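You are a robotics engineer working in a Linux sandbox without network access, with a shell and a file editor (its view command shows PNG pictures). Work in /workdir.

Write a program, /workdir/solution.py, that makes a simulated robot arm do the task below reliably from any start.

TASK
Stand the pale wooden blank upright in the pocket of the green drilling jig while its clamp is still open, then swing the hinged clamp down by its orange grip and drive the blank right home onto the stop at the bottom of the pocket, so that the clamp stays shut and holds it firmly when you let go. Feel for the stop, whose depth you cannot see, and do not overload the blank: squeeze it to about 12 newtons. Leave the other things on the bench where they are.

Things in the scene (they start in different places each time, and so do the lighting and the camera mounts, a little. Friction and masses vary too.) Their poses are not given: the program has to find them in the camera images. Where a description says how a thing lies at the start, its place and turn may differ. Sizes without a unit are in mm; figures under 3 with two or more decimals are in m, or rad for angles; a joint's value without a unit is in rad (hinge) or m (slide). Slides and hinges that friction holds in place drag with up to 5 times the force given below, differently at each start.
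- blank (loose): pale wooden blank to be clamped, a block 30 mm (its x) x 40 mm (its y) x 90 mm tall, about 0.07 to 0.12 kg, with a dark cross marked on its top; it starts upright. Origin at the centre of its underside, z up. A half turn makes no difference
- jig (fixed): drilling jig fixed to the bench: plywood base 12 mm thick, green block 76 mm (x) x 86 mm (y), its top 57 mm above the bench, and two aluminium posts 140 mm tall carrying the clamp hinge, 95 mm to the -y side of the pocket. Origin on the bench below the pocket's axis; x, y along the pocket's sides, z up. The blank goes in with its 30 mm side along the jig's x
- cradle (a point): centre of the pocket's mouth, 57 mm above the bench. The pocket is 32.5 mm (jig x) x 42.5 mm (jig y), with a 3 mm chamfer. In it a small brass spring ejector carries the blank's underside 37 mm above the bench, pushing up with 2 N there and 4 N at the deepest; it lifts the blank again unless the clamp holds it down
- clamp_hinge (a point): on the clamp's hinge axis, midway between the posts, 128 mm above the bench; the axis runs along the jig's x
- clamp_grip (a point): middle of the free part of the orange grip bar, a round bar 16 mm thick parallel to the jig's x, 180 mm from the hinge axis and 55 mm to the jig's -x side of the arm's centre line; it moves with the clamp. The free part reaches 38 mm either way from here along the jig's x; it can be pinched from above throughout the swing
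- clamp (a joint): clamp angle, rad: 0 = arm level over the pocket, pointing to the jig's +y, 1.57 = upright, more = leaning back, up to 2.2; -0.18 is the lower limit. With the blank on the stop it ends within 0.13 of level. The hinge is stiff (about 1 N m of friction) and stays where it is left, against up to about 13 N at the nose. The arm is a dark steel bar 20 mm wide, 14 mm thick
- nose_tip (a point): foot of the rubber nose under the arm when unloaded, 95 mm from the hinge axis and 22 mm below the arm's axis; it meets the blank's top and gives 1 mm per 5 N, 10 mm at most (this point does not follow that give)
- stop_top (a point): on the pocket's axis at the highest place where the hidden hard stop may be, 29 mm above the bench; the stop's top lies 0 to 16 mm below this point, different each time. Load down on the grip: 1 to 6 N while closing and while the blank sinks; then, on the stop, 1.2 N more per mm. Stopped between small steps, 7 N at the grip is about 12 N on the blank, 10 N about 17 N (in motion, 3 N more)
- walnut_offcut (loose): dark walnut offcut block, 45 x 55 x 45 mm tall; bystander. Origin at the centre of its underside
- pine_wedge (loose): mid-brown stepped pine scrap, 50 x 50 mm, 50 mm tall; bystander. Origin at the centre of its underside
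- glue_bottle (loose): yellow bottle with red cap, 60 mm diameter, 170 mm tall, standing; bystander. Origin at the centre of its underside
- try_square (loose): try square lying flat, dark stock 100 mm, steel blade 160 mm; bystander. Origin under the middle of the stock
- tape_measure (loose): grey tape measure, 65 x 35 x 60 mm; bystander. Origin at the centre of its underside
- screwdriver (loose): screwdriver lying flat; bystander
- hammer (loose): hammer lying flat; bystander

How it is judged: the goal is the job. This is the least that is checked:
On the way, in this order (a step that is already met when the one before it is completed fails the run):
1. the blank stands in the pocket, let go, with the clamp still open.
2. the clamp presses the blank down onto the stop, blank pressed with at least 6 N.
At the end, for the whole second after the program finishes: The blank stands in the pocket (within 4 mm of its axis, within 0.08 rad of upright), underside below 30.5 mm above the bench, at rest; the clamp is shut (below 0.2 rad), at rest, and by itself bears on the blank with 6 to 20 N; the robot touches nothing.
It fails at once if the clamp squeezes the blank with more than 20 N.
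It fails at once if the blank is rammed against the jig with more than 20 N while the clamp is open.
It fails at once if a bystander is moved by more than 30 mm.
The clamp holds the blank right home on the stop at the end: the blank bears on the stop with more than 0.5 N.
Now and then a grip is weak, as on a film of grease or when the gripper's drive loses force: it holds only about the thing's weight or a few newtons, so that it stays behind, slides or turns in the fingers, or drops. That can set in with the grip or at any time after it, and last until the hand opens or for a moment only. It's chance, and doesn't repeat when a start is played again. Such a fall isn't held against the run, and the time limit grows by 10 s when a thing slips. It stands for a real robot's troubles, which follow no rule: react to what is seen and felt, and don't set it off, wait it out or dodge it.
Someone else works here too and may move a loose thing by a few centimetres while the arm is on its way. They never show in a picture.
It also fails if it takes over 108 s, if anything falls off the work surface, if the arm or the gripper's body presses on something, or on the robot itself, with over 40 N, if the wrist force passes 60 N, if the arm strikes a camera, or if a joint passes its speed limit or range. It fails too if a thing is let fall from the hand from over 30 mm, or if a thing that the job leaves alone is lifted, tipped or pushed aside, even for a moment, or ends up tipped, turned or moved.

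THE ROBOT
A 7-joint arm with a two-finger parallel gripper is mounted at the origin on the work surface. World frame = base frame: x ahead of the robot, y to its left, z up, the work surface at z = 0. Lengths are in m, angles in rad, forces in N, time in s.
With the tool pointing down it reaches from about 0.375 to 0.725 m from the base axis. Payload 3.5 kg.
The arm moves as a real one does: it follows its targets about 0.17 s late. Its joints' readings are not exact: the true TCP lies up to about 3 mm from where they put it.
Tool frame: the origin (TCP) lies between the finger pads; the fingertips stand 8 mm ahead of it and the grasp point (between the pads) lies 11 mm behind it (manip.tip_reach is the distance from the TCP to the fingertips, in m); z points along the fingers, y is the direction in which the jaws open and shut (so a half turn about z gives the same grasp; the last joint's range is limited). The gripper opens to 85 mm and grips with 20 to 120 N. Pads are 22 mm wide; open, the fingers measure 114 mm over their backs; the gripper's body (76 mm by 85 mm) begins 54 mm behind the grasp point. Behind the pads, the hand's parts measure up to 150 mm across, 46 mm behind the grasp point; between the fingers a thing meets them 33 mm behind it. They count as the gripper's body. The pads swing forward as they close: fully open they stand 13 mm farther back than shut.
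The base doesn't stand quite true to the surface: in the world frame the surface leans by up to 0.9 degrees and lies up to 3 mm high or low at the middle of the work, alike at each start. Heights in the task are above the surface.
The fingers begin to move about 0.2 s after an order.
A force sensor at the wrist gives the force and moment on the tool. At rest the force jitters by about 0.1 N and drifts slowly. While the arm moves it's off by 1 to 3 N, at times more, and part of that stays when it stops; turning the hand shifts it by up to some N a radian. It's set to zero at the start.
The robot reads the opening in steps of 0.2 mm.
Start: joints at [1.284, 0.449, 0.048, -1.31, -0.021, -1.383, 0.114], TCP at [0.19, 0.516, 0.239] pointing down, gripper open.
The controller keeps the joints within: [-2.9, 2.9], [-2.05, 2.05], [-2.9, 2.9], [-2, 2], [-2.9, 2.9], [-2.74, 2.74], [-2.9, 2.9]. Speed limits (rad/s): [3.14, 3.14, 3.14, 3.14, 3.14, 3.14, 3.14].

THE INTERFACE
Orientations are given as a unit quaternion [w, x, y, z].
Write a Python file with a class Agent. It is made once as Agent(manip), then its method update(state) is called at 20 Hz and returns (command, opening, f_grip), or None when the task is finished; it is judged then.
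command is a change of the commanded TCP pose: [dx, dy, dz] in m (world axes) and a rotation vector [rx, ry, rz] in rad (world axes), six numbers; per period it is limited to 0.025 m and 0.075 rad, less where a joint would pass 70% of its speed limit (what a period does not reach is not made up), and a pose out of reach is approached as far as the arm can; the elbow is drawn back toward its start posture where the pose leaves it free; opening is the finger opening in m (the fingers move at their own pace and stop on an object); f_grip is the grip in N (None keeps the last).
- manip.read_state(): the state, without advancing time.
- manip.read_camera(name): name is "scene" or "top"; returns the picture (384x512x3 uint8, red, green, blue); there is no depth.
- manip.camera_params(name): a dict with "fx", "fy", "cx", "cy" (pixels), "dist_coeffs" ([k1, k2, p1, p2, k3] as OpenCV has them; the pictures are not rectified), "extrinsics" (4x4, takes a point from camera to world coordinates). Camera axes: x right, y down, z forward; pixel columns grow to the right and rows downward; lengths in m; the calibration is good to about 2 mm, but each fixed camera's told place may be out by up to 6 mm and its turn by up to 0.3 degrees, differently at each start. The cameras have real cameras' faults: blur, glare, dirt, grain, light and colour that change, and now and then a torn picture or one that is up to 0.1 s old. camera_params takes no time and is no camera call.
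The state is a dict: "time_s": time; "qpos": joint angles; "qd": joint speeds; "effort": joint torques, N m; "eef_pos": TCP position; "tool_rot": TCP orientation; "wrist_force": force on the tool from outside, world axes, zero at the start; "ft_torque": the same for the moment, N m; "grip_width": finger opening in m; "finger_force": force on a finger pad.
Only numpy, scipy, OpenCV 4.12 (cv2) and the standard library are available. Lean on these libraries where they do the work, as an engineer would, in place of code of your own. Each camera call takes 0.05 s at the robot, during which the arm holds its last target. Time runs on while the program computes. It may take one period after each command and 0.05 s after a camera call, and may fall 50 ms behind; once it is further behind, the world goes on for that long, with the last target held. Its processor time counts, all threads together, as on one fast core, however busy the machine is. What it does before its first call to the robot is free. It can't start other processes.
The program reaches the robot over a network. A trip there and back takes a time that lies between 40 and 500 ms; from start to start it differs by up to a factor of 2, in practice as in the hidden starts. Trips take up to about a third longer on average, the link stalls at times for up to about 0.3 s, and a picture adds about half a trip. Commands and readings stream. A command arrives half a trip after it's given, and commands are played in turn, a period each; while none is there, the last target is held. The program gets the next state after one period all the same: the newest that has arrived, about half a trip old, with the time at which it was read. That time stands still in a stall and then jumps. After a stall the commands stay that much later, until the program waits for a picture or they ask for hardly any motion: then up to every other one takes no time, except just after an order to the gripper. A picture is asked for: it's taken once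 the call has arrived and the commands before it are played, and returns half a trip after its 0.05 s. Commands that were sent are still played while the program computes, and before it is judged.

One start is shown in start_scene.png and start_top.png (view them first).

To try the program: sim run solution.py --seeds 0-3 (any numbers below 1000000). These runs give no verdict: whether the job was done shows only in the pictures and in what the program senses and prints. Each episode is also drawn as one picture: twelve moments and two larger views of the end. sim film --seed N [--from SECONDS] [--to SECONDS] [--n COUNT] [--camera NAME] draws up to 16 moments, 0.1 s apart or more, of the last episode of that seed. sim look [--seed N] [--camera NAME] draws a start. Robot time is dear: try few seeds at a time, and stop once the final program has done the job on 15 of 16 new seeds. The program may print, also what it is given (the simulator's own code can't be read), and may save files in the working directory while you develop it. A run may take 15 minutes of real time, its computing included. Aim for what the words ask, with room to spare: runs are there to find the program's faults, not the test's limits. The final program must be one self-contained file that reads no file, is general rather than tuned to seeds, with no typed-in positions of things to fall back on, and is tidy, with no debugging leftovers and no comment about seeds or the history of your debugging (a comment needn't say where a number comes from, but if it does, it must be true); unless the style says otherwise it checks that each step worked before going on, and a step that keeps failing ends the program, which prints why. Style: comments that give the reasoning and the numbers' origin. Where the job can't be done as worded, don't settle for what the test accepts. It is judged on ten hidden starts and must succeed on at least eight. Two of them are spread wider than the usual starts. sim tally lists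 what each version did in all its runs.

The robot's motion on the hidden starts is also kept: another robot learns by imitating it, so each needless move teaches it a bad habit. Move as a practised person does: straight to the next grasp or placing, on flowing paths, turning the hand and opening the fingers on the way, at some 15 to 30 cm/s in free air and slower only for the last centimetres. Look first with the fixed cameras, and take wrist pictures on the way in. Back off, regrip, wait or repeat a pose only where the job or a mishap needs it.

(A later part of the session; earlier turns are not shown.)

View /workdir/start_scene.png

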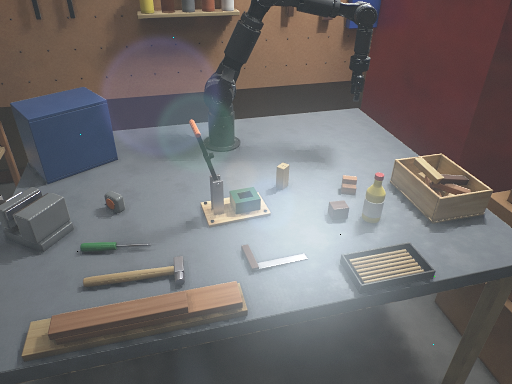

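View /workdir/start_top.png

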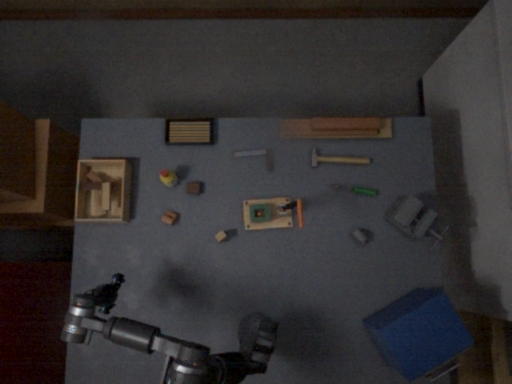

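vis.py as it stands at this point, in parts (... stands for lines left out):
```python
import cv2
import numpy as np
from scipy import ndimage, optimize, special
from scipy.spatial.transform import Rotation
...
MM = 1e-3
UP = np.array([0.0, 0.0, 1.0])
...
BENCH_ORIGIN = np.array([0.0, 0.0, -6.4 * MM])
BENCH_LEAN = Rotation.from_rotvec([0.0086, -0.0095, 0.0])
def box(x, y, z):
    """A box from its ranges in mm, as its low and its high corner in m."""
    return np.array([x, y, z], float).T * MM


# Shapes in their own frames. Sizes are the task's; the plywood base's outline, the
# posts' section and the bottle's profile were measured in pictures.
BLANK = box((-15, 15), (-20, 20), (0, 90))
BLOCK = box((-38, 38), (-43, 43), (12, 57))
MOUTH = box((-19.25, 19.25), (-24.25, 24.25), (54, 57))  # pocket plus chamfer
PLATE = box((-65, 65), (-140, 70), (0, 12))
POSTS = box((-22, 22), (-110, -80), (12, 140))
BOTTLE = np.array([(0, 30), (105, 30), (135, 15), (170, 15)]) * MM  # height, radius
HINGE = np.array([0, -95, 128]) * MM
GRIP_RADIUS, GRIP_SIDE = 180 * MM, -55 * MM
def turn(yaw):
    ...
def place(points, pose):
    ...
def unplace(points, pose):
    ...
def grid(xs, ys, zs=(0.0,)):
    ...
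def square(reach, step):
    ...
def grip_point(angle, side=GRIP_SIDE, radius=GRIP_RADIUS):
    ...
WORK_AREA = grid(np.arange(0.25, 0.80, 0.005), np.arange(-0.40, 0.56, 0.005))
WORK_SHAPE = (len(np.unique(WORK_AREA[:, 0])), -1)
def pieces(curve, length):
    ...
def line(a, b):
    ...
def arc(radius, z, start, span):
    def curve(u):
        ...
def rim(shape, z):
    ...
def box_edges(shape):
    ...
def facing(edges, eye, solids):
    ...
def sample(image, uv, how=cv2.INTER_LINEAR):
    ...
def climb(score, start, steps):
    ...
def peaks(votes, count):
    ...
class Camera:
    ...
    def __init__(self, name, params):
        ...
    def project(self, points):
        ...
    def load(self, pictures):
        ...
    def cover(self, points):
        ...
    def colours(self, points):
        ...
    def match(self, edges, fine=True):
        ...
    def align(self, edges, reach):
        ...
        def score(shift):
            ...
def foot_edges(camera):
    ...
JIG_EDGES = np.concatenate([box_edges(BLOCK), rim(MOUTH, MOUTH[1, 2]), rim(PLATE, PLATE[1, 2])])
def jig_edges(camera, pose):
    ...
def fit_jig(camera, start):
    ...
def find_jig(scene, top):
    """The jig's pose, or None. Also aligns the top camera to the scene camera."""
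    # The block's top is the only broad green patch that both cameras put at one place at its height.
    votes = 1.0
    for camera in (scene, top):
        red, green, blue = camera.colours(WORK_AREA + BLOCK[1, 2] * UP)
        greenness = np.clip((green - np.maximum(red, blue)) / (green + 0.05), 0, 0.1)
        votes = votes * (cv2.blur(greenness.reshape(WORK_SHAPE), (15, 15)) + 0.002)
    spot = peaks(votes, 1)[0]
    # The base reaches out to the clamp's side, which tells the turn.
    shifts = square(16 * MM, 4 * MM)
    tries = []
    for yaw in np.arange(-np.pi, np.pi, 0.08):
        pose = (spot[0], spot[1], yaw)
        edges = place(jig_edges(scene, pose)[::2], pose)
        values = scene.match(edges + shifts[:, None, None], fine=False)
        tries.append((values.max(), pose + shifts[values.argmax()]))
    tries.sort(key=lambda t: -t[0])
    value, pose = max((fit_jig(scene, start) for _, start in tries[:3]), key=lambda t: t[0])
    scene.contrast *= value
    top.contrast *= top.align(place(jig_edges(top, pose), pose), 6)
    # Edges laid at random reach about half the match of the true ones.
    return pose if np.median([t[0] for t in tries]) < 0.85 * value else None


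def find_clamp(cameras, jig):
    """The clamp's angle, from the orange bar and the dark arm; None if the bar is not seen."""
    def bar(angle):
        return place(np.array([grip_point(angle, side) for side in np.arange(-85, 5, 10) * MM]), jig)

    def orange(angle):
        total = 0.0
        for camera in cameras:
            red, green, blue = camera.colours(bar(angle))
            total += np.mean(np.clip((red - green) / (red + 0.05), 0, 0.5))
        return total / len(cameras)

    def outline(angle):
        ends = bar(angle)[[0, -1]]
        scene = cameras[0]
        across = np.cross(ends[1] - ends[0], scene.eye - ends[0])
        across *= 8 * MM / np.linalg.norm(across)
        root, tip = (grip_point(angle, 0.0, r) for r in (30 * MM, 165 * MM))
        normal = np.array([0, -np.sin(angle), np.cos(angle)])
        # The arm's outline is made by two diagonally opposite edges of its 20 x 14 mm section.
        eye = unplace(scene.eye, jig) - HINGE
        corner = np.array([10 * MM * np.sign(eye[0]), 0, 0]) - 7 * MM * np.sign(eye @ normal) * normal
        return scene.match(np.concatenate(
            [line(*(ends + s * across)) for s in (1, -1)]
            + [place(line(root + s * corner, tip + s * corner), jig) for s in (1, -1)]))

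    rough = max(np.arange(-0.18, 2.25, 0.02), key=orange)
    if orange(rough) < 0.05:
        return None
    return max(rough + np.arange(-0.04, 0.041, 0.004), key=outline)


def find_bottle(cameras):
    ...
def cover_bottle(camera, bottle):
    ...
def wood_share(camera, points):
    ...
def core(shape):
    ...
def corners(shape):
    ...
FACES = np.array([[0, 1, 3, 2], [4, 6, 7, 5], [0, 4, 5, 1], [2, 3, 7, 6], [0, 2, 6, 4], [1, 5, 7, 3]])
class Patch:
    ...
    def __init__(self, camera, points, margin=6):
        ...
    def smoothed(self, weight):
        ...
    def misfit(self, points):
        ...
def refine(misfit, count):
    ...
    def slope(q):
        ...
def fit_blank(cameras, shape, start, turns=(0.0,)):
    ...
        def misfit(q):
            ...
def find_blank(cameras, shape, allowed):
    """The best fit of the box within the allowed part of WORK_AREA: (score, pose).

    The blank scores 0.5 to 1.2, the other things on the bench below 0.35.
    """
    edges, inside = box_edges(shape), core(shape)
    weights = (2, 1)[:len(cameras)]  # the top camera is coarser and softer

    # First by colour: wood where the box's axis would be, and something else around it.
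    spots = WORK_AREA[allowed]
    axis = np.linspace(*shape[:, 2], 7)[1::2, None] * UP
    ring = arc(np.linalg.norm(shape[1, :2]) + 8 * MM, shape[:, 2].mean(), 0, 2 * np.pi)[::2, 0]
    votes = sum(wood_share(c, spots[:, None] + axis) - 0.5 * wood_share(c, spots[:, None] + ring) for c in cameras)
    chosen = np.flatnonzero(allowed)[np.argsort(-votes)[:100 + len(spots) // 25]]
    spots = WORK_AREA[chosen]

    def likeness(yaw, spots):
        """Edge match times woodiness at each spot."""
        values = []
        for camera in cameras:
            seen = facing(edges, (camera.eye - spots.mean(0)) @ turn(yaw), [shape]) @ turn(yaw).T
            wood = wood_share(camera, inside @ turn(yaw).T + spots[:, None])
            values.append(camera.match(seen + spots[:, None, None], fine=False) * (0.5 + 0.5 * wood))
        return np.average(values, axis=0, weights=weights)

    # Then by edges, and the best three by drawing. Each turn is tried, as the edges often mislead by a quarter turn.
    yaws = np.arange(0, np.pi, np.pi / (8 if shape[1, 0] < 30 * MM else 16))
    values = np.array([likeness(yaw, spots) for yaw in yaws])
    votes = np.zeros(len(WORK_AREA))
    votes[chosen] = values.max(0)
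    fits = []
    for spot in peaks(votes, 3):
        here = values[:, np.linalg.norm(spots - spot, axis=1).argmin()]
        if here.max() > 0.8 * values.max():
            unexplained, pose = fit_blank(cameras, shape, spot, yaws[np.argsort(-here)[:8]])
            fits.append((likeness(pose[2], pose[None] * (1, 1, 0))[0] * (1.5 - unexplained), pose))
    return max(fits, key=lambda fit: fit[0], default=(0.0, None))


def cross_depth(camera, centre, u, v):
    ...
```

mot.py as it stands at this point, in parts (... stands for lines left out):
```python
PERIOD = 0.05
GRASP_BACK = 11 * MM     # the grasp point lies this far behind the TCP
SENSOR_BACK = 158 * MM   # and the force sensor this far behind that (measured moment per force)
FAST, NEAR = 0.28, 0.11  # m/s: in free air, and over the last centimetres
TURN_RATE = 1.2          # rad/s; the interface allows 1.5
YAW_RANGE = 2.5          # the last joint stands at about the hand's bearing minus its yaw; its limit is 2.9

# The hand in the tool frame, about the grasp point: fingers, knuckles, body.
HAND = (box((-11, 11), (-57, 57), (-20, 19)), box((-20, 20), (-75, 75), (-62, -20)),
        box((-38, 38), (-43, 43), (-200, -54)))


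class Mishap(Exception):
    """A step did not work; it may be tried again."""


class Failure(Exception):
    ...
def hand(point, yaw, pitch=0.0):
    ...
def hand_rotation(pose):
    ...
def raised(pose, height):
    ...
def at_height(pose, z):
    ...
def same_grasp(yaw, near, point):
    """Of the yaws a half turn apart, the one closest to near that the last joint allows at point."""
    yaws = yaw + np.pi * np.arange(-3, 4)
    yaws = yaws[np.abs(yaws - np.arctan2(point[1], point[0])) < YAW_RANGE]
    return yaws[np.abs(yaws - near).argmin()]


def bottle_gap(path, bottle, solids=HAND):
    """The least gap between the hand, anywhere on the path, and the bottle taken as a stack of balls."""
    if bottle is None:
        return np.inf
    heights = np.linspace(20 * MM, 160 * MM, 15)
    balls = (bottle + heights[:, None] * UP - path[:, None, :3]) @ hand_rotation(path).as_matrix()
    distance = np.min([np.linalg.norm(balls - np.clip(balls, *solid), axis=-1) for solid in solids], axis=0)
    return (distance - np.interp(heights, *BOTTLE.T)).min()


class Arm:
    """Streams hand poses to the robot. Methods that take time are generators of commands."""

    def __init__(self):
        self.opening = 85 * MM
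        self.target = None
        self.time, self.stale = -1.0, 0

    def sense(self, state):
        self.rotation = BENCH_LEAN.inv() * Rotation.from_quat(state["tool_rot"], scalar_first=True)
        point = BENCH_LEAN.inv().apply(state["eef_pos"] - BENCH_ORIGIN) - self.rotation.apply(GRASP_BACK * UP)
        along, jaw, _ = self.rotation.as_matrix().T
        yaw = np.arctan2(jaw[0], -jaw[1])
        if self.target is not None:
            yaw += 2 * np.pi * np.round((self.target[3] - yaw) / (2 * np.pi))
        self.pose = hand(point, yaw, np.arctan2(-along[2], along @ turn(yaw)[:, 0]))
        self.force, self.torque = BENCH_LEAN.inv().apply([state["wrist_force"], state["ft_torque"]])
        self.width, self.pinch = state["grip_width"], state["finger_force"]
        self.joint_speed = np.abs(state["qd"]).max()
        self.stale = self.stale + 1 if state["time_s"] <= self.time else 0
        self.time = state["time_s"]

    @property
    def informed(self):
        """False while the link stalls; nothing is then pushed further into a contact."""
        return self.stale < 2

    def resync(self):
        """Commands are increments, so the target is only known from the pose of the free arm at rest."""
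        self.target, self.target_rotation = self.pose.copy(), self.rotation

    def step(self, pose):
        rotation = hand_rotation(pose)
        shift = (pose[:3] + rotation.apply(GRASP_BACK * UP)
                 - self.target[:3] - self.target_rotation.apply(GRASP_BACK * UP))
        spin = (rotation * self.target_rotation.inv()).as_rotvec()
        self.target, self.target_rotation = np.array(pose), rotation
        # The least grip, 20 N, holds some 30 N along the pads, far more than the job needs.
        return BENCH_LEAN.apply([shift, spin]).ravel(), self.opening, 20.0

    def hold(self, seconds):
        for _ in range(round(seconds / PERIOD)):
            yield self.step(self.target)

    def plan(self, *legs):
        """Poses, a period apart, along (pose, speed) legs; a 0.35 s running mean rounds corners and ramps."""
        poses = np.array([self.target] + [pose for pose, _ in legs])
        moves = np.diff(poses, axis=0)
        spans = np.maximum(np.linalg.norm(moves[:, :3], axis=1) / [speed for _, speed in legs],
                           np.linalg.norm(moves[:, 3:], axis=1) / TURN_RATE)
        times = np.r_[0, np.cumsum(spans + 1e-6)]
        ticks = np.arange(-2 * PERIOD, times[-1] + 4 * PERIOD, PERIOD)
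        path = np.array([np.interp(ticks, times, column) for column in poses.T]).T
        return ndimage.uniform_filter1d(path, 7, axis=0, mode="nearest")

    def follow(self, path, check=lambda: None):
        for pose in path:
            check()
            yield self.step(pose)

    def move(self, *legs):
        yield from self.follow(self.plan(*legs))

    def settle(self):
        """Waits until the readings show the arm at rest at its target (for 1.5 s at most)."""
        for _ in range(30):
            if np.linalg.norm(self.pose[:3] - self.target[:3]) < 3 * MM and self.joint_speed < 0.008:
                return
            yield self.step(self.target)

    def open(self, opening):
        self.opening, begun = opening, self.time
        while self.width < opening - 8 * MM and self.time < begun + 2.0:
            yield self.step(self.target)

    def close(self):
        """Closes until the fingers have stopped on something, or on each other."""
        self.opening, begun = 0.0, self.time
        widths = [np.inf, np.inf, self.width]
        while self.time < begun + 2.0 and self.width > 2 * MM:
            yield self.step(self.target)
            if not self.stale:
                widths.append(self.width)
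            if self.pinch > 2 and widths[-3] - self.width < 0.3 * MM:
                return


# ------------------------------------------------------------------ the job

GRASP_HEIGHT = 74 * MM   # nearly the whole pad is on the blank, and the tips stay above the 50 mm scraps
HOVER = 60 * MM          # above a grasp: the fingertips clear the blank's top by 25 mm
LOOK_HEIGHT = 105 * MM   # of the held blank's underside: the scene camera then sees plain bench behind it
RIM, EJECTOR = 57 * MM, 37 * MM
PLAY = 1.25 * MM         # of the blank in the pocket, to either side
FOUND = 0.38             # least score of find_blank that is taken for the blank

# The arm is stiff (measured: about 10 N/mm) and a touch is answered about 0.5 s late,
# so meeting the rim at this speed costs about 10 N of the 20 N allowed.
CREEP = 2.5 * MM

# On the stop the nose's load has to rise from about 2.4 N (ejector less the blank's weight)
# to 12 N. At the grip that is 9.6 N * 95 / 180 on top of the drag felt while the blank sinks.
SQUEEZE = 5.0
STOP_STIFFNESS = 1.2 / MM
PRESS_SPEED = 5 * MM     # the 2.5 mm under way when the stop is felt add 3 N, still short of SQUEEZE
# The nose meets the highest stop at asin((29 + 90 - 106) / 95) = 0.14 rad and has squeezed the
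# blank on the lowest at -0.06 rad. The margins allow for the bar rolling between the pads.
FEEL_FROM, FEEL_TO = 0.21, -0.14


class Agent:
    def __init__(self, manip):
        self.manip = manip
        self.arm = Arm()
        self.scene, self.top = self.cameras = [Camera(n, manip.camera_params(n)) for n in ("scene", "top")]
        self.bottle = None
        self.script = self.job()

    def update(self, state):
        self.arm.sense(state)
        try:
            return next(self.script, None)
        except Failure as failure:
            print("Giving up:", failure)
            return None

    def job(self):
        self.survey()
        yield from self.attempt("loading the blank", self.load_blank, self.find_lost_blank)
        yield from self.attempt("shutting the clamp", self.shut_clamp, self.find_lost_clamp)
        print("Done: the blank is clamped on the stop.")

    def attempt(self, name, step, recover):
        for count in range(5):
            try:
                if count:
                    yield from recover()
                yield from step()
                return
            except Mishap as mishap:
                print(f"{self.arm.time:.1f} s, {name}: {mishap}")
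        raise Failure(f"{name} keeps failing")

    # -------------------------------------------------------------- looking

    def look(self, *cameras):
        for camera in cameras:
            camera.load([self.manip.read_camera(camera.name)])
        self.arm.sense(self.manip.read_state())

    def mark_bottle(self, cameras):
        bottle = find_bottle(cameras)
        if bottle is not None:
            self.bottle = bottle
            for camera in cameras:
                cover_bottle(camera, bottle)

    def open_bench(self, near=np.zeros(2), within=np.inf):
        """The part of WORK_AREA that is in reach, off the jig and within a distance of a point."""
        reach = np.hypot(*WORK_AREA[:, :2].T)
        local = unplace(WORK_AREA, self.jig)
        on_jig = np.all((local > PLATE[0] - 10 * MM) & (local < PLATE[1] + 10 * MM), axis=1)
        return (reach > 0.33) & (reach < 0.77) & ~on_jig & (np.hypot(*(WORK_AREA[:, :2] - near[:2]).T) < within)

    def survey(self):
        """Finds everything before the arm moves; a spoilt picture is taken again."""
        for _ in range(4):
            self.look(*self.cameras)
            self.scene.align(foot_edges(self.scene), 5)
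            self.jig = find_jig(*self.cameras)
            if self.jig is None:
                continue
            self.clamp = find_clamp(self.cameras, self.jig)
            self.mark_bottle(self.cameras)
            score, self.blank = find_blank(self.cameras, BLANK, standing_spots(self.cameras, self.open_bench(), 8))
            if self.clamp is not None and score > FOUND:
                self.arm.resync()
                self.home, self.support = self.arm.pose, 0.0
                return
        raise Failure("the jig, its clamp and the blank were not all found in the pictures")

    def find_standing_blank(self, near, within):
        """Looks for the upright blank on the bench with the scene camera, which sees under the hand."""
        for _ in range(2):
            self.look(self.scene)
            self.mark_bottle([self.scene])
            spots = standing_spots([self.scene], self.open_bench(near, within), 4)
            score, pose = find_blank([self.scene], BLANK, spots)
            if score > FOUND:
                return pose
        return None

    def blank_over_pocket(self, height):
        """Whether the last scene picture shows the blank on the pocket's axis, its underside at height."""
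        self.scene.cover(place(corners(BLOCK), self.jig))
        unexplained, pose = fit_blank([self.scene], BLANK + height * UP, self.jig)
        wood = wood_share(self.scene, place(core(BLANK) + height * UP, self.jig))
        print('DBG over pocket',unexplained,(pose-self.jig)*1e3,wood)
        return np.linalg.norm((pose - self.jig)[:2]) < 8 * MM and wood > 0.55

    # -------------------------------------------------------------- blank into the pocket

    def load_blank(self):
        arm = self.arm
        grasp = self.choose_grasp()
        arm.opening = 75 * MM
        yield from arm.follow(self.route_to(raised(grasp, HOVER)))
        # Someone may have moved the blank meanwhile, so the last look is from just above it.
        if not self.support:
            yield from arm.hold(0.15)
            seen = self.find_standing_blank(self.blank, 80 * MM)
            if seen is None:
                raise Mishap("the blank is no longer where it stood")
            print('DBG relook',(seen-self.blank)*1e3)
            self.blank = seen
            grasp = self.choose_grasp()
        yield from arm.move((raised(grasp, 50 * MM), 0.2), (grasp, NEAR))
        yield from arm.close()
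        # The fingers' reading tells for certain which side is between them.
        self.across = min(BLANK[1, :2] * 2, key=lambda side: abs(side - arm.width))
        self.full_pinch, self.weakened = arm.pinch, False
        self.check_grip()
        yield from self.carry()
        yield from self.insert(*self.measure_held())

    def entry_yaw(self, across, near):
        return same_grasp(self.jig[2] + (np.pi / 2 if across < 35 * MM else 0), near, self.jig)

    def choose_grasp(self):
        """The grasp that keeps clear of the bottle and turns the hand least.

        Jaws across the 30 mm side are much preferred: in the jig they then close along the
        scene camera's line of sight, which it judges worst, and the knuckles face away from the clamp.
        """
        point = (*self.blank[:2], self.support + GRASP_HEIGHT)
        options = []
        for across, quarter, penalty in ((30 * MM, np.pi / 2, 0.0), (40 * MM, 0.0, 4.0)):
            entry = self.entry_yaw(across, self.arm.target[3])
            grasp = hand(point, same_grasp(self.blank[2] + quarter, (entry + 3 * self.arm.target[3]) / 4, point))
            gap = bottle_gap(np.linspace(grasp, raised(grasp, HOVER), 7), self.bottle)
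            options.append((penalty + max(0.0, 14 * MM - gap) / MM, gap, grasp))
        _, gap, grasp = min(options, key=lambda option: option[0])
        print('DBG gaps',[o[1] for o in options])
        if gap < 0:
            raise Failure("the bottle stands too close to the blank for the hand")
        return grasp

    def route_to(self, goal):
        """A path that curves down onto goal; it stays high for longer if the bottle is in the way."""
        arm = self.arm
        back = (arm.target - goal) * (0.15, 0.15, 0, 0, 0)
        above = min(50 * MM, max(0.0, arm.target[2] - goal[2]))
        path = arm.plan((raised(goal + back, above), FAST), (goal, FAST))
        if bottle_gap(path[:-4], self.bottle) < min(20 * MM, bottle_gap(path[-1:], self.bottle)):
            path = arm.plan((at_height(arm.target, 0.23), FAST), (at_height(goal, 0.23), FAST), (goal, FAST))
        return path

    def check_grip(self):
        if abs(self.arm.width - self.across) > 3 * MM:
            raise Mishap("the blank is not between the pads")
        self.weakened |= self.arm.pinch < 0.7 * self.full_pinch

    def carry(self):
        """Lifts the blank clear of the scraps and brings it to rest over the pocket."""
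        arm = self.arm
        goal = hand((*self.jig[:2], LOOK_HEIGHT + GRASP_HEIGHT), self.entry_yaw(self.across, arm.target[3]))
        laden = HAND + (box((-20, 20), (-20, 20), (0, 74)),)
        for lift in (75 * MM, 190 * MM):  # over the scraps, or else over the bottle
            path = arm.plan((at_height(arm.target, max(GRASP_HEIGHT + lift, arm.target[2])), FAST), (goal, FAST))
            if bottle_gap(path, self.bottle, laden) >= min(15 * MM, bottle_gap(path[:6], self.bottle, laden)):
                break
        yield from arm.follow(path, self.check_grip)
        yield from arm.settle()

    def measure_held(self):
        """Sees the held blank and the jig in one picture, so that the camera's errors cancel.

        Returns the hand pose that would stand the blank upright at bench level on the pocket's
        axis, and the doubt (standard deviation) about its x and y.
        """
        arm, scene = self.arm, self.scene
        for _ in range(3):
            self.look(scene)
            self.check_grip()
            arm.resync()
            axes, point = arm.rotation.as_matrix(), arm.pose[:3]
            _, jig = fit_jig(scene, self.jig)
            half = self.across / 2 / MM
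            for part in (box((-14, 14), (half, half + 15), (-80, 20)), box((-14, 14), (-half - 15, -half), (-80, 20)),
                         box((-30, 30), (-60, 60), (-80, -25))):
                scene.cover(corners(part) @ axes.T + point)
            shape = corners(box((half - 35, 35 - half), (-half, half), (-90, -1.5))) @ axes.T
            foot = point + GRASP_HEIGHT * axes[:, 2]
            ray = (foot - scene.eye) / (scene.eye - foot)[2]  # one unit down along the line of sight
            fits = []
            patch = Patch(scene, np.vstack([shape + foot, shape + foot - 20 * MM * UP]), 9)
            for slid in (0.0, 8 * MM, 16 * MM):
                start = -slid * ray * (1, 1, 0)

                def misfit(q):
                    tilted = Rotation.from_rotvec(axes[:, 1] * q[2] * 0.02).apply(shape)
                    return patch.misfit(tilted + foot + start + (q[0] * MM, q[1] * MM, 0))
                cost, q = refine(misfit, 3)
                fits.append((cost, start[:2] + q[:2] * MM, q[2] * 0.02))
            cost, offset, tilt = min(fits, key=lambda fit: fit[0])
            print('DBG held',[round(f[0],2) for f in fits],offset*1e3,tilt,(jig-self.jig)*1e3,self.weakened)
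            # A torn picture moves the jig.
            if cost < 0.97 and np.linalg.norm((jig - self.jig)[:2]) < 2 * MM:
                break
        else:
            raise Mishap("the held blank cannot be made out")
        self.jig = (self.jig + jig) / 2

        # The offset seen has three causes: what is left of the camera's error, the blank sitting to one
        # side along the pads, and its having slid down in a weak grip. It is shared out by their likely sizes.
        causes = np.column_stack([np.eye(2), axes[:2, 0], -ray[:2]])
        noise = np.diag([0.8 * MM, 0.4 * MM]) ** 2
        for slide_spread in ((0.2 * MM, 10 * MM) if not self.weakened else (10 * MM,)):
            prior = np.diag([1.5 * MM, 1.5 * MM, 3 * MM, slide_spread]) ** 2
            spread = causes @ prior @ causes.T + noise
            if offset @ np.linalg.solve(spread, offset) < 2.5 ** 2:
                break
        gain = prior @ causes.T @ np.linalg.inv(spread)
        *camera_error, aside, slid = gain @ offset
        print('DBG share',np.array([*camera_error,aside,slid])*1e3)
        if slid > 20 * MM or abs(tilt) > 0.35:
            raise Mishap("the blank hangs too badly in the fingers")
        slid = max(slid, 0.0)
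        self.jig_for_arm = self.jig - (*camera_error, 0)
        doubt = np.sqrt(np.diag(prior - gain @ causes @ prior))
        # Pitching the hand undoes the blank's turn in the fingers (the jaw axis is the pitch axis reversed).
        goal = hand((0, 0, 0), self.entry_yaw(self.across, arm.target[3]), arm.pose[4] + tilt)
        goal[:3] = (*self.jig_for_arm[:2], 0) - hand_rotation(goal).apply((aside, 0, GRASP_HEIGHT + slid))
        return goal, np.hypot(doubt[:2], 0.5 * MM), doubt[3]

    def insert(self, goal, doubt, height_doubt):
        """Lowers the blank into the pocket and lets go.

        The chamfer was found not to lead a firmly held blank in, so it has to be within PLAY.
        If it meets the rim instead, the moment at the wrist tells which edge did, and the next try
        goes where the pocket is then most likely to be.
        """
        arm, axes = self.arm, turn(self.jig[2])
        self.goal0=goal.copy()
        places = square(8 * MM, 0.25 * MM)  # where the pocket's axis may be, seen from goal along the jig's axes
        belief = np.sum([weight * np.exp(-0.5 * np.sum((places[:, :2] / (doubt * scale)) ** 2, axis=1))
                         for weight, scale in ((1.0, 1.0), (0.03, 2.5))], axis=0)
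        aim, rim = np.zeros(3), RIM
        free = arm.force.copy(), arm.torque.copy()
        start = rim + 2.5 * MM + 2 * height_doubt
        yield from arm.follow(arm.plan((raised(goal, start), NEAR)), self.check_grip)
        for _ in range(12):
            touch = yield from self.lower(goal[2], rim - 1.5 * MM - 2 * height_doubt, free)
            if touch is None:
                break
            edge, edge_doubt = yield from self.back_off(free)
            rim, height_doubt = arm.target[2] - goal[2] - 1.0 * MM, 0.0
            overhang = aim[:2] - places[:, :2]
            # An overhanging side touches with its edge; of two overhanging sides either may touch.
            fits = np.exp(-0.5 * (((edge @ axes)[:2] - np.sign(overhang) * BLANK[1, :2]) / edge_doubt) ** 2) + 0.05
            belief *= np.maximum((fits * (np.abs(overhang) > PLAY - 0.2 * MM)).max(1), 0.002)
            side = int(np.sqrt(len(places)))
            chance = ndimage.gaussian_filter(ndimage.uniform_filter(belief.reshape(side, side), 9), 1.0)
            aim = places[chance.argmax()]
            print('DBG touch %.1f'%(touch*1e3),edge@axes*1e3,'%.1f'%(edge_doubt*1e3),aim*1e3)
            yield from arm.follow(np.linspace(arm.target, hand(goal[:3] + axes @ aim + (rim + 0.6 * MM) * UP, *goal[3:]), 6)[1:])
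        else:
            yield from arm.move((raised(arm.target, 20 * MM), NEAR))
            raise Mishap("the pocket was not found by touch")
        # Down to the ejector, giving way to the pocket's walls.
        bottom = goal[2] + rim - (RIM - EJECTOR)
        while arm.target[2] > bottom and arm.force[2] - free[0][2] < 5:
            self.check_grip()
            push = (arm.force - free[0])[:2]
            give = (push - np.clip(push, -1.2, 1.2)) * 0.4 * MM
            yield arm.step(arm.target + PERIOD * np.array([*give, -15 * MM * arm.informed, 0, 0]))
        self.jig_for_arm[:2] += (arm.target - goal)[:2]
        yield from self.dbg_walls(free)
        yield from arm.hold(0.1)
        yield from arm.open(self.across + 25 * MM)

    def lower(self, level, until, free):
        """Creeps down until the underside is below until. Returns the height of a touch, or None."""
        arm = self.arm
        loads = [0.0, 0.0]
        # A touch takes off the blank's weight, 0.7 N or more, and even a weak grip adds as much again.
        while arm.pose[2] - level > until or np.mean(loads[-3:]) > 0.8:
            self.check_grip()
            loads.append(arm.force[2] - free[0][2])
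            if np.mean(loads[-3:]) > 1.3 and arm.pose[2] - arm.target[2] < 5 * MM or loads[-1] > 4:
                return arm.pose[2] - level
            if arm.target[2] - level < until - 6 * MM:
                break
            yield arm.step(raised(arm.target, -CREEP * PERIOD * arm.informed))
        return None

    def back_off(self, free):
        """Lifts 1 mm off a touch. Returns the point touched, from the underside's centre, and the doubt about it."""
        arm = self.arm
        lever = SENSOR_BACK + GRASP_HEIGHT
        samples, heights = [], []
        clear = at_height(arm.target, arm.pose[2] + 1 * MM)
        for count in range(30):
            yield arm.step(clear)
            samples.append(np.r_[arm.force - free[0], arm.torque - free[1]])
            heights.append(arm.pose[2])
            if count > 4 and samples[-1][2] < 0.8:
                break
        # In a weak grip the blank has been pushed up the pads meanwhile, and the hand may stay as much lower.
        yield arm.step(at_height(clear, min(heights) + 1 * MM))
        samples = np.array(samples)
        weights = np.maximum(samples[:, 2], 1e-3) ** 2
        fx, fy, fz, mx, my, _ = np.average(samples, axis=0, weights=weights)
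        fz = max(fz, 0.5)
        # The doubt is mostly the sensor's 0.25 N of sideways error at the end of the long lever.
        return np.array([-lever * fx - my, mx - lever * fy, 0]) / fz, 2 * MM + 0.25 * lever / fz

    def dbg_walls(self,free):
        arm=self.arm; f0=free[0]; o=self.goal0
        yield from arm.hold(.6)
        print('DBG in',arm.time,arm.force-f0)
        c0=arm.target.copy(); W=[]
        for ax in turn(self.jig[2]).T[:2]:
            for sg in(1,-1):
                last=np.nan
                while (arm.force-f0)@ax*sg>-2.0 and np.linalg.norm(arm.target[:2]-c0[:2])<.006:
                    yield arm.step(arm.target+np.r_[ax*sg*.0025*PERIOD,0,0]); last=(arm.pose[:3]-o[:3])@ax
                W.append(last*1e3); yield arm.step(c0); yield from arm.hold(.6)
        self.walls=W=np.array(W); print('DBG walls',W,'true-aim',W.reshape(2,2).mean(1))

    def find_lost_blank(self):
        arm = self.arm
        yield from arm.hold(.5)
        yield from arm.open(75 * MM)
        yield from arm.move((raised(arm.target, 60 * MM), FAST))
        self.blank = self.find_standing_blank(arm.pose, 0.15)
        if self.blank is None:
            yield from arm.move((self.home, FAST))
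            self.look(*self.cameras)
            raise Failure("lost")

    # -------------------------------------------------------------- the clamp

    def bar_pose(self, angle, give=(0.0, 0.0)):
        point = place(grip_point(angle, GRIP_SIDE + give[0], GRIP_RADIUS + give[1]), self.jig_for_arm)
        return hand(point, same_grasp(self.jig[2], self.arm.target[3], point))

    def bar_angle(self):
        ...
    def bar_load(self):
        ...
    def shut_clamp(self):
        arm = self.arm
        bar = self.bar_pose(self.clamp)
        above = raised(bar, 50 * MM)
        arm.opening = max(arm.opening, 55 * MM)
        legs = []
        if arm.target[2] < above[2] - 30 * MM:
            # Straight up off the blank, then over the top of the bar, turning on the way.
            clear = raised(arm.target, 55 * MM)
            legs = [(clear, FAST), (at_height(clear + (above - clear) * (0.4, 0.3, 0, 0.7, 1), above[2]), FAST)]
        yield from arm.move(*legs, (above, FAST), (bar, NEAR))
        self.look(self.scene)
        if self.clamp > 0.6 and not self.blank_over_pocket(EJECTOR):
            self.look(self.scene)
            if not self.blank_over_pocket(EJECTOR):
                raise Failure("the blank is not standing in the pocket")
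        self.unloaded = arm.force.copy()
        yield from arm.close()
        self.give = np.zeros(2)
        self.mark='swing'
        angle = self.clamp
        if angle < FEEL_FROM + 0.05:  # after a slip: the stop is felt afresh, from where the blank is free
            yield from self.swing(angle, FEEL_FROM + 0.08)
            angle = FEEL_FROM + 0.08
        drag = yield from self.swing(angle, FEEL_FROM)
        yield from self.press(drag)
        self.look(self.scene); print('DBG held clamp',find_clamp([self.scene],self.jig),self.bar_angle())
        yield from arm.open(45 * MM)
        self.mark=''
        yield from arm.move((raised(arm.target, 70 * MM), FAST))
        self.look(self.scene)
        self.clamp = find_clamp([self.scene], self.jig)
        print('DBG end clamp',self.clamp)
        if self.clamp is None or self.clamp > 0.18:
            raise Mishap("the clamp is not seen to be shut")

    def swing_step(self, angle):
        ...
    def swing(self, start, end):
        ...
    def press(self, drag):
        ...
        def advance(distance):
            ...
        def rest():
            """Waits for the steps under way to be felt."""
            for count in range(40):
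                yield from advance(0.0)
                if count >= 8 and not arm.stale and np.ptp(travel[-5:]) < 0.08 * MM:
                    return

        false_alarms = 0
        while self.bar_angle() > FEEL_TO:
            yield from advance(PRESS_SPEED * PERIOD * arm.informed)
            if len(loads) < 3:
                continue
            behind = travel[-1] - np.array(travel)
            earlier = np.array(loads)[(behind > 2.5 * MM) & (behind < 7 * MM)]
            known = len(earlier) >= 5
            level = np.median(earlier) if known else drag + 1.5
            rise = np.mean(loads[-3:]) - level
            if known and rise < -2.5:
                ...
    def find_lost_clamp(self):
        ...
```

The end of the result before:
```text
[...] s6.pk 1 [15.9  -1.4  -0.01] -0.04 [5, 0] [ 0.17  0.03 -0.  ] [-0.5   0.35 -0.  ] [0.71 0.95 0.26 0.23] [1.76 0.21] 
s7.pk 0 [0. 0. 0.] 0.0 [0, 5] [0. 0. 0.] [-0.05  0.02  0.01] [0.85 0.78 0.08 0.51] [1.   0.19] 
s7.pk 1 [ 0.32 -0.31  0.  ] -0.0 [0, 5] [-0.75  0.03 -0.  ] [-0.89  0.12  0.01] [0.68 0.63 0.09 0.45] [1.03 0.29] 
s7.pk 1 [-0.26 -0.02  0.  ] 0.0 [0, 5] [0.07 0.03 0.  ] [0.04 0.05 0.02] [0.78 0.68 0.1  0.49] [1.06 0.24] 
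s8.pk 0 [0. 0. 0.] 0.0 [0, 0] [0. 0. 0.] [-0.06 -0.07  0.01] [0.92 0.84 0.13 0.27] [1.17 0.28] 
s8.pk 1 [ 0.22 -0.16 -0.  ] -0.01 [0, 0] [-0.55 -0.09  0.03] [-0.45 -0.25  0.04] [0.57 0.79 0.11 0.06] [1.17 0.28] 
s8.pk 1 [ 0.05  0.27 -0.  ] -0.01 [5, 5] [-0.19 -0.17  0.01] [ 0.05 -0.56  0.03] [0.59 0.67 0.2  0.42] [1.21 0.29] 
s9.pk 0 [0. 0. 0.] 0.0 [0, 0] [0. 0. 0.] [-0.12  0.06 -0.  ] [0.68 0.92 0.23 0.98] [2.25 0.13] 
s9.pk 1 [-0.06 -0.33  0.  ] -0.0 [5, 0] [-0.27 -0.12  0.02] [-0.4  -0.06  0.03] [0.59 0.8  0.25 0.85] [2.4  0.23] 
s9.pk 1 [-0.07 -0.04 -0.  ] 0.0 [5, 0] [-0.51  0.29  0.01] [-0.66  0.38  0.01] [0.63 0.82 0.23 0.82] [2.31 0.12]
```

```bash
cd /workdir; python3 - <<'E'
s=open('vis.py').read()
s=s.replace("100 + len(spots) // 25","100 + len(spots) // 40")
i=s.index("    # The base reaches out"); j=s.index("def find_clamp")
s=s[:i]+'''
    def best_shift(yaw, shifts, thin):
        pose = (spot[0], spot[1], yaw)
        values = scene.match(place(jig_edges(scene, pose)[::thin], pose) + shifts[:, None, None], fine=False)
        return values.max(), pose + shifts[values.argmax()]

    # The base reaches out to the clamp's side, which tells the turn. The likeliest turns get a wider
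    # and finer search, since glare can move the green patch's middle by 20 mm.
    tries = [best_shift(yaw, square(16 * MM, 4 * MM), 2) for yaw in np.arange(-np.pi, np.pi, 0.08)]
    tries.sort(key=lambda t: -t[0])
    starts = [best_shift(pose[2], square(33 * MM, 3 * MM), 1)[1] for _, pose in tries[:4]]
    value, pose = max((fit_jig(scene, start) for start in starts), key=lambda fit: fit[0])
    if np.median([t[0] for t in tries]) > 0.85 * value:  # hardly better than a wrong turn
        return None
    scene.contrast *= value
    top.contrast *= top.align(place(jig_edges(top, pose), pose), 6)
    return pose


'''+s[j:]
s=s.replace("BLOCK = box(","LYING = box((-45, 45), (-20, 20), (0, 30)), box((-45, 45), (-15, 15), (0, 40))  # the blank on a side\nBLOCK = box(",1)
open('vis.py','w').write(s)

s=open('mot.py').read()
def rep(a,b):
    global s
    assert s.count(a)==1,a
    s=s.replace(a,b)
def cut(a,b,new):
    global s
    i=s.index(a); j=s.index(b,i); s=s[:i]+new+s[j:]
rep("fingers, knuckles, body.","fingers, knuckles, body and wrist.")
rep("(-200, -54)","(-350, -54)")
cut("def bottle_gap","class Arm",'''def in_reach(pose):
    """Whether the wrist centre is at a distance from the shoulder that the elbow allows.

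    It lies about 0.34 m behind the grasp point and the shoulder 0.28 m up; the elbow's range gives
    0.43 to 0.79 m between them (worked out from joint readings and pictures).
    """
    return 0.45 < np.linalg.norm(pose[:3] - hand_rotation(pose).apply(0.34 * UP) - 0.28 * UP) < 0.76


def gap(path, balls, solids=HAND):
    """The least gap between the hand, anywhere on the path, and obstacles given as balls (x, y, z, radius)."""
    centres = (balls[:, :3] - path[:, None, :3]) @ hand_rotation(path).as_matrix()
    distance = np.min([np.linalg.norm(centres - np.clip(centres, *solid), axis=-1) for solid in solids], axis=0)
    return np.min(distance - balls[:, 3], initial=np.inf)


''')
rep("        self.bottle = None\n",'''        self.jig = self.clamp = None   # the jig's pose as the scene camera sees it, and the clamp's angle
        self.jig_for_arm = None        # the jig's pose by the arm's readings, known from the insertion
        self.blank = None              # where the blank stands, and on what height
        self.support = 0.0
        self.bottle = np.empty((0, 4))
        self.across = None             # the blank's width between the pads, while it is held
''')
rep('''        bottle = find_bottle(cameras)
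        if bottle is not None:
            self.bottle = bottle
            for camera in cameras:
                cover_bottle(camera, bottle)
''','''        """Keeps the bottle, the one bystander tall enough to meet the hand, as a stack of balls."""
        foot = find_bottle(cameras)
        if foot is not None:
            heights = np.linspace(20 * MM, 160 * MM, 15)
            self.bottle = np.column_stack([foot + heights[:, None] * UP, np.interp(heights, *BOTTLE.T)])
            for camera in cameras:
                cover_bottle(camera, foot)
''')
rep("standing_spots(self.cameras, self.open_bench(), 8)","self.open_bench()")
rep("self.home, self.support = self.arm.pose, 0.0","self.home = self.arm.pose")
cut("            spots = standing_spots([self.scene]","            if score > FOUND:","            score, pose = find_blank([self.scene], BLANK, self.open_bench(near, within))\n")
rep("FOUND = 0.38 ","FOUND = 0.3  ")
cut("    def blank_over_pocket","    # -------------------------------------------------------------- blank into",'''    def blank_over_pocket(self, height):
        """Whether the last scene picture shows the blank on the pocket's axis, its underside at height."""
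        self.scene.cover(place(corners(BLOCK), self.jig))
        _, pose = fit_blank([self.scene], BLANK + height * UP, self.jig)
        wood = wood_share(self.scene, place(grid([0], [-0.01, 0, 0.01], height + np.array([0.06, 0.075])), self.jig))
        print('DBG over pocket',_,(pose-self.jig)*1e3,wood)
        return np.linalg.norm((pose - self.jig)[:2]) < 8 * MM and wood > 0.3 and _ < 0.8

''')
cut("        yield from arm.close()\n        # The fingers' reading","        yield from self.carry()","        yield from self.grip_blank()\n")
rep("    def entry_yaw(",'''    def grip_blank(self):
        arm = self.arm
        yield from arm.close()
        # The fingers' reading tells for certain which side is between them.
        side = min(BLANK[1, :2] * 2, key=lambda side: abs(side - arm.width))
        if abs(arm.width - side) > 3 * MM:
            raise Mishap("the fingers did not close on the blank")
        self.across, self.weakened = side, False

    def release_blank(self):
        yield from self.arm.open(self.across + 25 * MM)
        self.across = None

    def entry_yaw(''')
cut("    def check_grip","    def carry",'''    def check_grip(self):
        if self.arm.width < self.across - 3 * MM:
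            self.across = None
            raise Mishap("the blank slipped out of the fingers")
        self.weakened |= self.arm.pinch < 17.0  # a sound 20 N grip reads 21 to 28 N

''')
rep("            gap = bottle_gap(np","            room = gap(np")
rep("14 * MM - gap) / MM, gap, grasp))\n        _, gap, grasp","14 * MM - room) / MM, room, grasp))\n        _, room, grasp")
rep("if gap < 0:","if room < 0:")
s=s.replace("bottle_gap(","gap(")
rep("abs(tilt) > 0.35","abs(tilt) > 0.25")
rep("        yield from self.dbg_walls(free)\n","")
rep("        self.goal0=goal.copy()\n","        self.goal0=goal.copy(); self.free=free=arm.force.copy(), arm.torque.copy()\n")
rep("        yield from arm.open(self.across + 25 * MM)\n\n    def lower","        yield from self.release_blank()\n\n    def lower")
cut("    def dbg_walls","    # -------------------------------------------------------------- the clamp",'''    # -------------------------------------------------------------- after a mishap with the blank

    def find_lost_blank(self):
        """Ends with the hand free and the blank standing at a known place."""
        arm = self.arm
        if self.across:
            back = hand((*self.blank[:2], arm.target[2]), arm.target[3])
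            yield from arm.move((back, FAST))
            yield from self.set_down(at_height(back, self.support + GRASP_HEIGHT), 22 * MM)
        arm.opening = 75 * MM
        over_jig = np.linalg.norm(arm.target[:2] - self.jig[:2]) < 0.12
        clear = GRASP_HEIGHT + HOVER + over_jig * RIM
        yield from arm.open(arm.opening)
        yield from arm.move((at_height(arm.target, max(arm.target[2], clear)), FAST))
        # Mostly it has just stayed behind.
        seen = self.find_standing_blank(self.blank, 60 * MM)
        if seen is not None:
            self.blank, self.support = seen, 0.0
            return
        for height in (EJECTOR, RIM):
            if self.blank_over_pocket(height):
                self.blank, self.support = self.jig, height
                return
        # It has fallen somewhere: step aside, so that both cameras see the bench.
        lost_at = arm.pose[:3]
        yield from arm.move((at_height(arm.target, self.home[2]), FAST), (self.home, FAST))
        yield from arm.hold(0.2)
        self.look(*self.cameras)
        self.mark_bottle(self.cameras)
        area = self.open_bench(lost_at, 0.25)
        (score, pose), shape = max(((find_blank(self.cameras, shape, area), shape) for shape in (BLANK, *LYING)),
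                                   key=lambda found: found[0][0])
        print('DBG lost',score,pose,shape[1])
        if score < FOUND:
            raise Mishap("the blank is nowhere to be seen")
        if shape is not BLANK:
            yield from self.stand_up(shape, pose, lost_at - (*self.blank[:2], lost_at[2]))
        else:
            self.blank = pose
        self.support = 0.0

    def set_down(self, pose, doubt):
        """Stands the held blank on the bench by touch; pose is where that should happen, within doubt."""
        arm = self.arm
        yield from arm.follow(arm.plan((raised(pose, doubt), NEAR)), self.check_grip)
        yield from arm.settle()
        free = arm.force.copy(), arm.torque.copy()
        yield from self.lower(pose[2], -6 * MM, free)
        yield arm.step(at_height(arm.target, arm.pose[2]))
        yield from self.release_blank()

    def obstacles(self, blank):
        """Balls for all that a leaning hand could meet: bottle, clamp, and the wood seen from above, bar the blank."""
        tall = [HINGE - z * UP for z in (0, 0.04, 0.08)] + [np.array([0, y, 0.03]) for y in (-0.02, 0.02)]
        tall += [grip_point(self.clamp, 0, r) for r in (0.05, 0.1, 0.14)]
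        tall += [grip_point(self.clamp, side) for side in (0, -0.04, -0.08)]
        spots = WORK_AREA[::3] + 40 * MM * UP
        spots = spots[(wood_share(self.top, spots[None].swapaxes(0, 1)) > 0.7)
                      & np.any(np.abs(unplace(spots, blank)[:, :2]) > (65 * MM, 40 * MM), axis=1)]
        return np.vstack([self.bottle, np.insert(place(np.array(tall), self.jig), 3, 35 * MM, axis=1),
                          np.insert(spots, 3, 10 * MM, axis=1)])

    def stand_up(self, shape, pose, carried):
        """Takes a lying blank by its marked end with the hand leaning that way, and leans it over the other way.

        The hand swings a quarter turn about its jaw axis, and the blank is stood where it lay.
        """
        arm, scene = self.arm, self.scene
        axis, side, _ = turn(pose[2]).T
        centre = np.array([pose[0], pose[1], shape[1, 2] / 2])
        balls = self.obstacles(pose)
        # The cross settles which end is the top if the scene camera sees an end well. If not, a blank that
        # fell on the move has most likely tipped forward; that is checked once it is upright in the hand.
        view = (scene.eye - centre) / np.linalg.norm(scene.eye - centre)
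        shown = axis * np.sign(axis @ view)
        depth = cross_depth(scene, centre + 45 * MM * shown, side, UP)
        print('DBG cross',depth,shown@view)
        if shown @ view > 0.45 or depth > 0.1:
            top = shown if depth > 0.07 else -shown
        else:
            top = axis if axis @ carried > 0 else -axis
        for checked in (False, True):
            # 20 mm from the end, and high enough for the pads' corners to clear the bench by 3 mm.
            point = np.array([*(centre + 25 * MM * top)[:2], 25 * MM])
            bearing = np.arctan2(point[1], point[0])
            yaw = same_grasp(np.arctan2(top[1], top[0]), bearing, point)
            sign = np.sign(turn(yaw)[:, 0] @ top)
            options = []
            for lean in np.arange(0.0, 0.65, 0.1):
                pick = hand(point, yaw, sign * lean)
                for new_yaw in bearing + np.arange(-1.8, 1.9, 0.2):
                    spot = centre * (1, 1, 0) - sign * (point[2] - centre[2]) * turn(new_yaw)[:, 0] + 70 * MM * UP
                    stand = hand(spot, new_yaw, sign * (lean - np.pi / 2))
                    if in_reach(pick) and in_reach(stand) and in_reach(raised(stand, 80 * MM)):
                        room = min(gap(np.array([pick, stand]), balls, HAND[1:]), 25 * MM)
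                        options.append((room / (10 * MM) + 2 * lean - 0.3 * abs(new_yaw - yaw), room, pick, stand))
            _, room, pick, stand = max(options, key=lambda option: option[0], default=(0, -1, None, None))
            print('DBG stand',room,pick,stand)
            if room < 0:
                raise Failure("the fallen blank lies where the hand cannot stand it up")
            arm.opening = 2 * shape[1, 1] + 28 * MM
            yield from arm.move((at_height(arm.target, 0.2), FAST), (at_height(pick, 0.2), 0.2), (raised(pick, 70 * MM), FAST))
            yield from arm.settle()
            arm.resync()
            yield from arm.move((pick, NEAR))
            yield from self.grip_blank()
            lifted, turned = raised(pick, 80 * MM), raised(stand, 80 * MM)
            yield from arm.follow(arm.plan((lifted, 0.2), (turned, 0.02)), self.check_grip)
            yield from arm.settle()
            arm.resync()
            self.look(scene)
            u, v, _ = turn(stand[3]).T
            depth = cross_depth(scene, centre * (1, 1, 0) + 170 * MM * UP, u, v)
            print('DBG cross top',depth)
            if checked or depth > 0.05:
                break
            yield from arm.follow(arm.plan((lifted, 0.02), (raised(pick, 1 * MM), NEAR)), self.check_grip)
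            yield from arm.settle()
            yield from self.release_blank()
            top = -top
        yield from self.set_down(stand, 7 * MM)
        self.blank = np.array([pose[0], pose[1], stand[3] + (np.pi / 2 if shape[1, 1] < 18 * MM else 0)])
        yield from arm.move((turned, FAST), (hand(turned[:3], stand[3]), FAST))
        yield from arm.settle()
        arm.resync()

''')
rep("SQUEEZE = 5.0","SQUEEZE = 4.6")
rep("FEEL_FROM, FEEL_TO = 0.21, -0.14","FEEL_FROM, FEEL_TO = 0.15, -0.16")
rep("if known and rise < -2.5:","if known and max(loads[-4:]) < level - 2.0:")
rep("        self.look(self.scene); print('DBG held clamp',find_clamp([self.scene],self.jig),self.bar_angle())\n","")
open('mot.py','w').write(s)
E
cat > drop.py <<'E'

_A2=Agent
class Agent(_A2):
    _n=0; _done=False
    def update(s,st):
        r=super().update(st)
        a=s.arm
        if r is not None and s.across and not s._done and a.target[2]>.14:
            s._n+=1
            k=8+int(s._id[-2:])%9
            if k<=s._n<k+4: return r[0],s.across+.006,20.
            if s._n>=k+4: s._done=True; print('forced drop',a.time)
        return r
    def shut_clamp(s):
        yield from s.arm.move((raised(s.arm.target,.08),FAST))
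E
cat vis.py mot.py wrap.py drop.py > dev.py; sim run dev.py --seeds 0,5,6,9
```

```text
seed 0: ran (16.52 s, 2.73 s of it while the program computed)
  peaks (forces smoothed over 0.04 s; joint_speed as a share of its limit): {'wrist_N': 5.07, 'joint_speed': 0.46}
  printed:
    log 16449_152336
    DBG gaps [np.float64(0.07716985538844129), np.float64(0.11058370743260995)]
    DBG relook [ -0.7     0.47  -11.377]
    DBG gaps [np.float64(0.08037033306529846), np.float64(0.11490288473063431)]
    forced drop 7.0583
    7.6 s, loading the blank: the blank slipped out of the fingers
    DBG over pocket 1.0390044222402703 [  6.015  -1.356 116.266] 0.0
    DBG over pocket 1.024959878225852 [-7.443 -0.045 54.528] 0.0
    DBG lost 0.5249127178293677 [0.495 0.036 0.612] [0.045 0.02  0.03 ]
    DBG cross 0.030445158 0.5067764419416675
    DBG stand -0.00689571785712371 [ 0.475  0.022  0.025  0.612 -0.1  ] [0.498 0.046 0.07  1.246 1.471]
    Giving up: the fallen blank lies where the hand cannot stand it up
seed 5: ran (28.12 s, 2.65 s of it while the program computed)
  peaks (forces smoothed over 0.04 s; joint_speed as a share of its limit): {'wrist_N': 5.2, 'joint_speed': 0.49}
  printed:
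    log 16454_152982
    DBG gaps [np.float64(0.2569843058321418), np.float64(0.2254514518906455)]
    DBG relook [  0.108   0.587 -29.306]
    DBG gaps [np.float64(0.2561189918499659), np.float64(0.22566591139212636)]
    forced drop 6.4667
    7.0 s, loading the blank: the blank slipped out of the fingers
    DBG over pocket 1.0514268015798507 [  17.366   -0.366 -122.043] 0.00056645524
    DBG over pocket 1.0637639252090498 [  10.313   -2.229 -256.331] 0.0
    DBG lost 0.7578044369880749 [0.448 0.314 0.648] [0.015 0.02  0.09 ]
    DBG gaps [np.float64(0.1616009250020968), np.float64(0.1869953081722327)]
    DBG relook [ 0.15  -0.153 15.431]
    DBG gaps [np.float64(0.16180562185084937), np.float64(0.1864886327153812)]
    DBG held [np.float64(0.83), np.float64(0.83), np.float64(0.83)] [-0.205 -0.224] 0.001908664448105447 [0.119 0.05  3.256] False
    DBG share [-0.138 -0.032 -0.193 -0.003]
    Done: the blank is clamped on the stop.
seed 6: ran (14.19 s, 2.13 s of it while the program computed)
  peaks (forces smoothed over 0.04 s; joint_speed as a share of its limit): {'wrist_N': 4.23, 'joint_speed': 0.52}
  printed:
    log 16451_152509
    DBG gaps [np.float64(0.07444188991853766), np.float64(0.09078046791424346)]
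    DBG relook [ 0.422 -0.108  6.853]
    DBG gaps [np.float64(0.06927952550234152), np.float64(0.08754749091005799)]
    forced drop 6.25
    6.7 s, loading the blank: the blank slipped out of the fingers
    DBG over pocket 1.0949195604268147 [ 6.082 -8.815  8.453] 0.0
    DBG over pocket 1.0643916787312988 [  12.759   -6.531 -102.68 ] 0.0
    DBG lost 0.8990468054515641 [0.427 0.108 0.566] [0.045 0.02  0.03 ]
    DBG cross 0.06335753 0.5213263744300034
    DBG stand -1 None None
    Giving up: the fallen blank lies where the hand cannot stand it up
seed 9: ran (27.79 s, 2.62 s of it while the program computed)
  peaks (forces smoothed over 0.04 s; joint_speed as a share of its limit): {'wrist_N': 4.14, 'joint_speed': 0.54}; upsets: ['blank was moved 22 mm at 2.6 s']
  printed:
    log 16453_153115
    DBG gaps [np.float64(0.20674877874497105), np.float64(0.2327973714741873)]
    DBG relook [-19.421 -10.507  13.883]
    DBG gaps [np.float64(0.227485253701211), np.float64(0.2537389306001726)]
    forced drop 6.275
    6.7 s, loading the blank: the blank slipped out of the fingers
    DBG over pocket 1.0400861384434523 [   5.989    4.722 -288.027] 0.0
    DBG over pocket 1.0611215305711639 [  21.536    2.385 -257.457] 0.0
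    DBG lost 0.7265016236066317 [0.421 0.125 0.303] [0.015 0.02  0.09 ]
    DBG gaps [np.float64(0.2701234023043645), np.float64(0.2917547819293761)]
    DBG relook [-0.001 -0.125 -9.004]
    DBG gaps [np.float64(0.2704515071169843), np.float64(0.2916533607628421)]
    DBG held [np.float64(0.72), np.float64(0.72), np.float64(0.72)] [-2.19  -3.203] -0.011586140414498238 [0. 0. 0.] False
    DBG share [-1.966 -0.934 -2.249 -0.049]
    Done: the blank is clamped on the stop.
seed 0 drawn, picture: /workdir/pics/film_31_0.png
seed 5 drawn, picture: /workdir/pics/film_31_5.png
seed 6 drawn, picture: /workdir/pics/film_31_6.png
seed 9 drawn, picture: /workdir/pics/film_31_9.png
4 run
```

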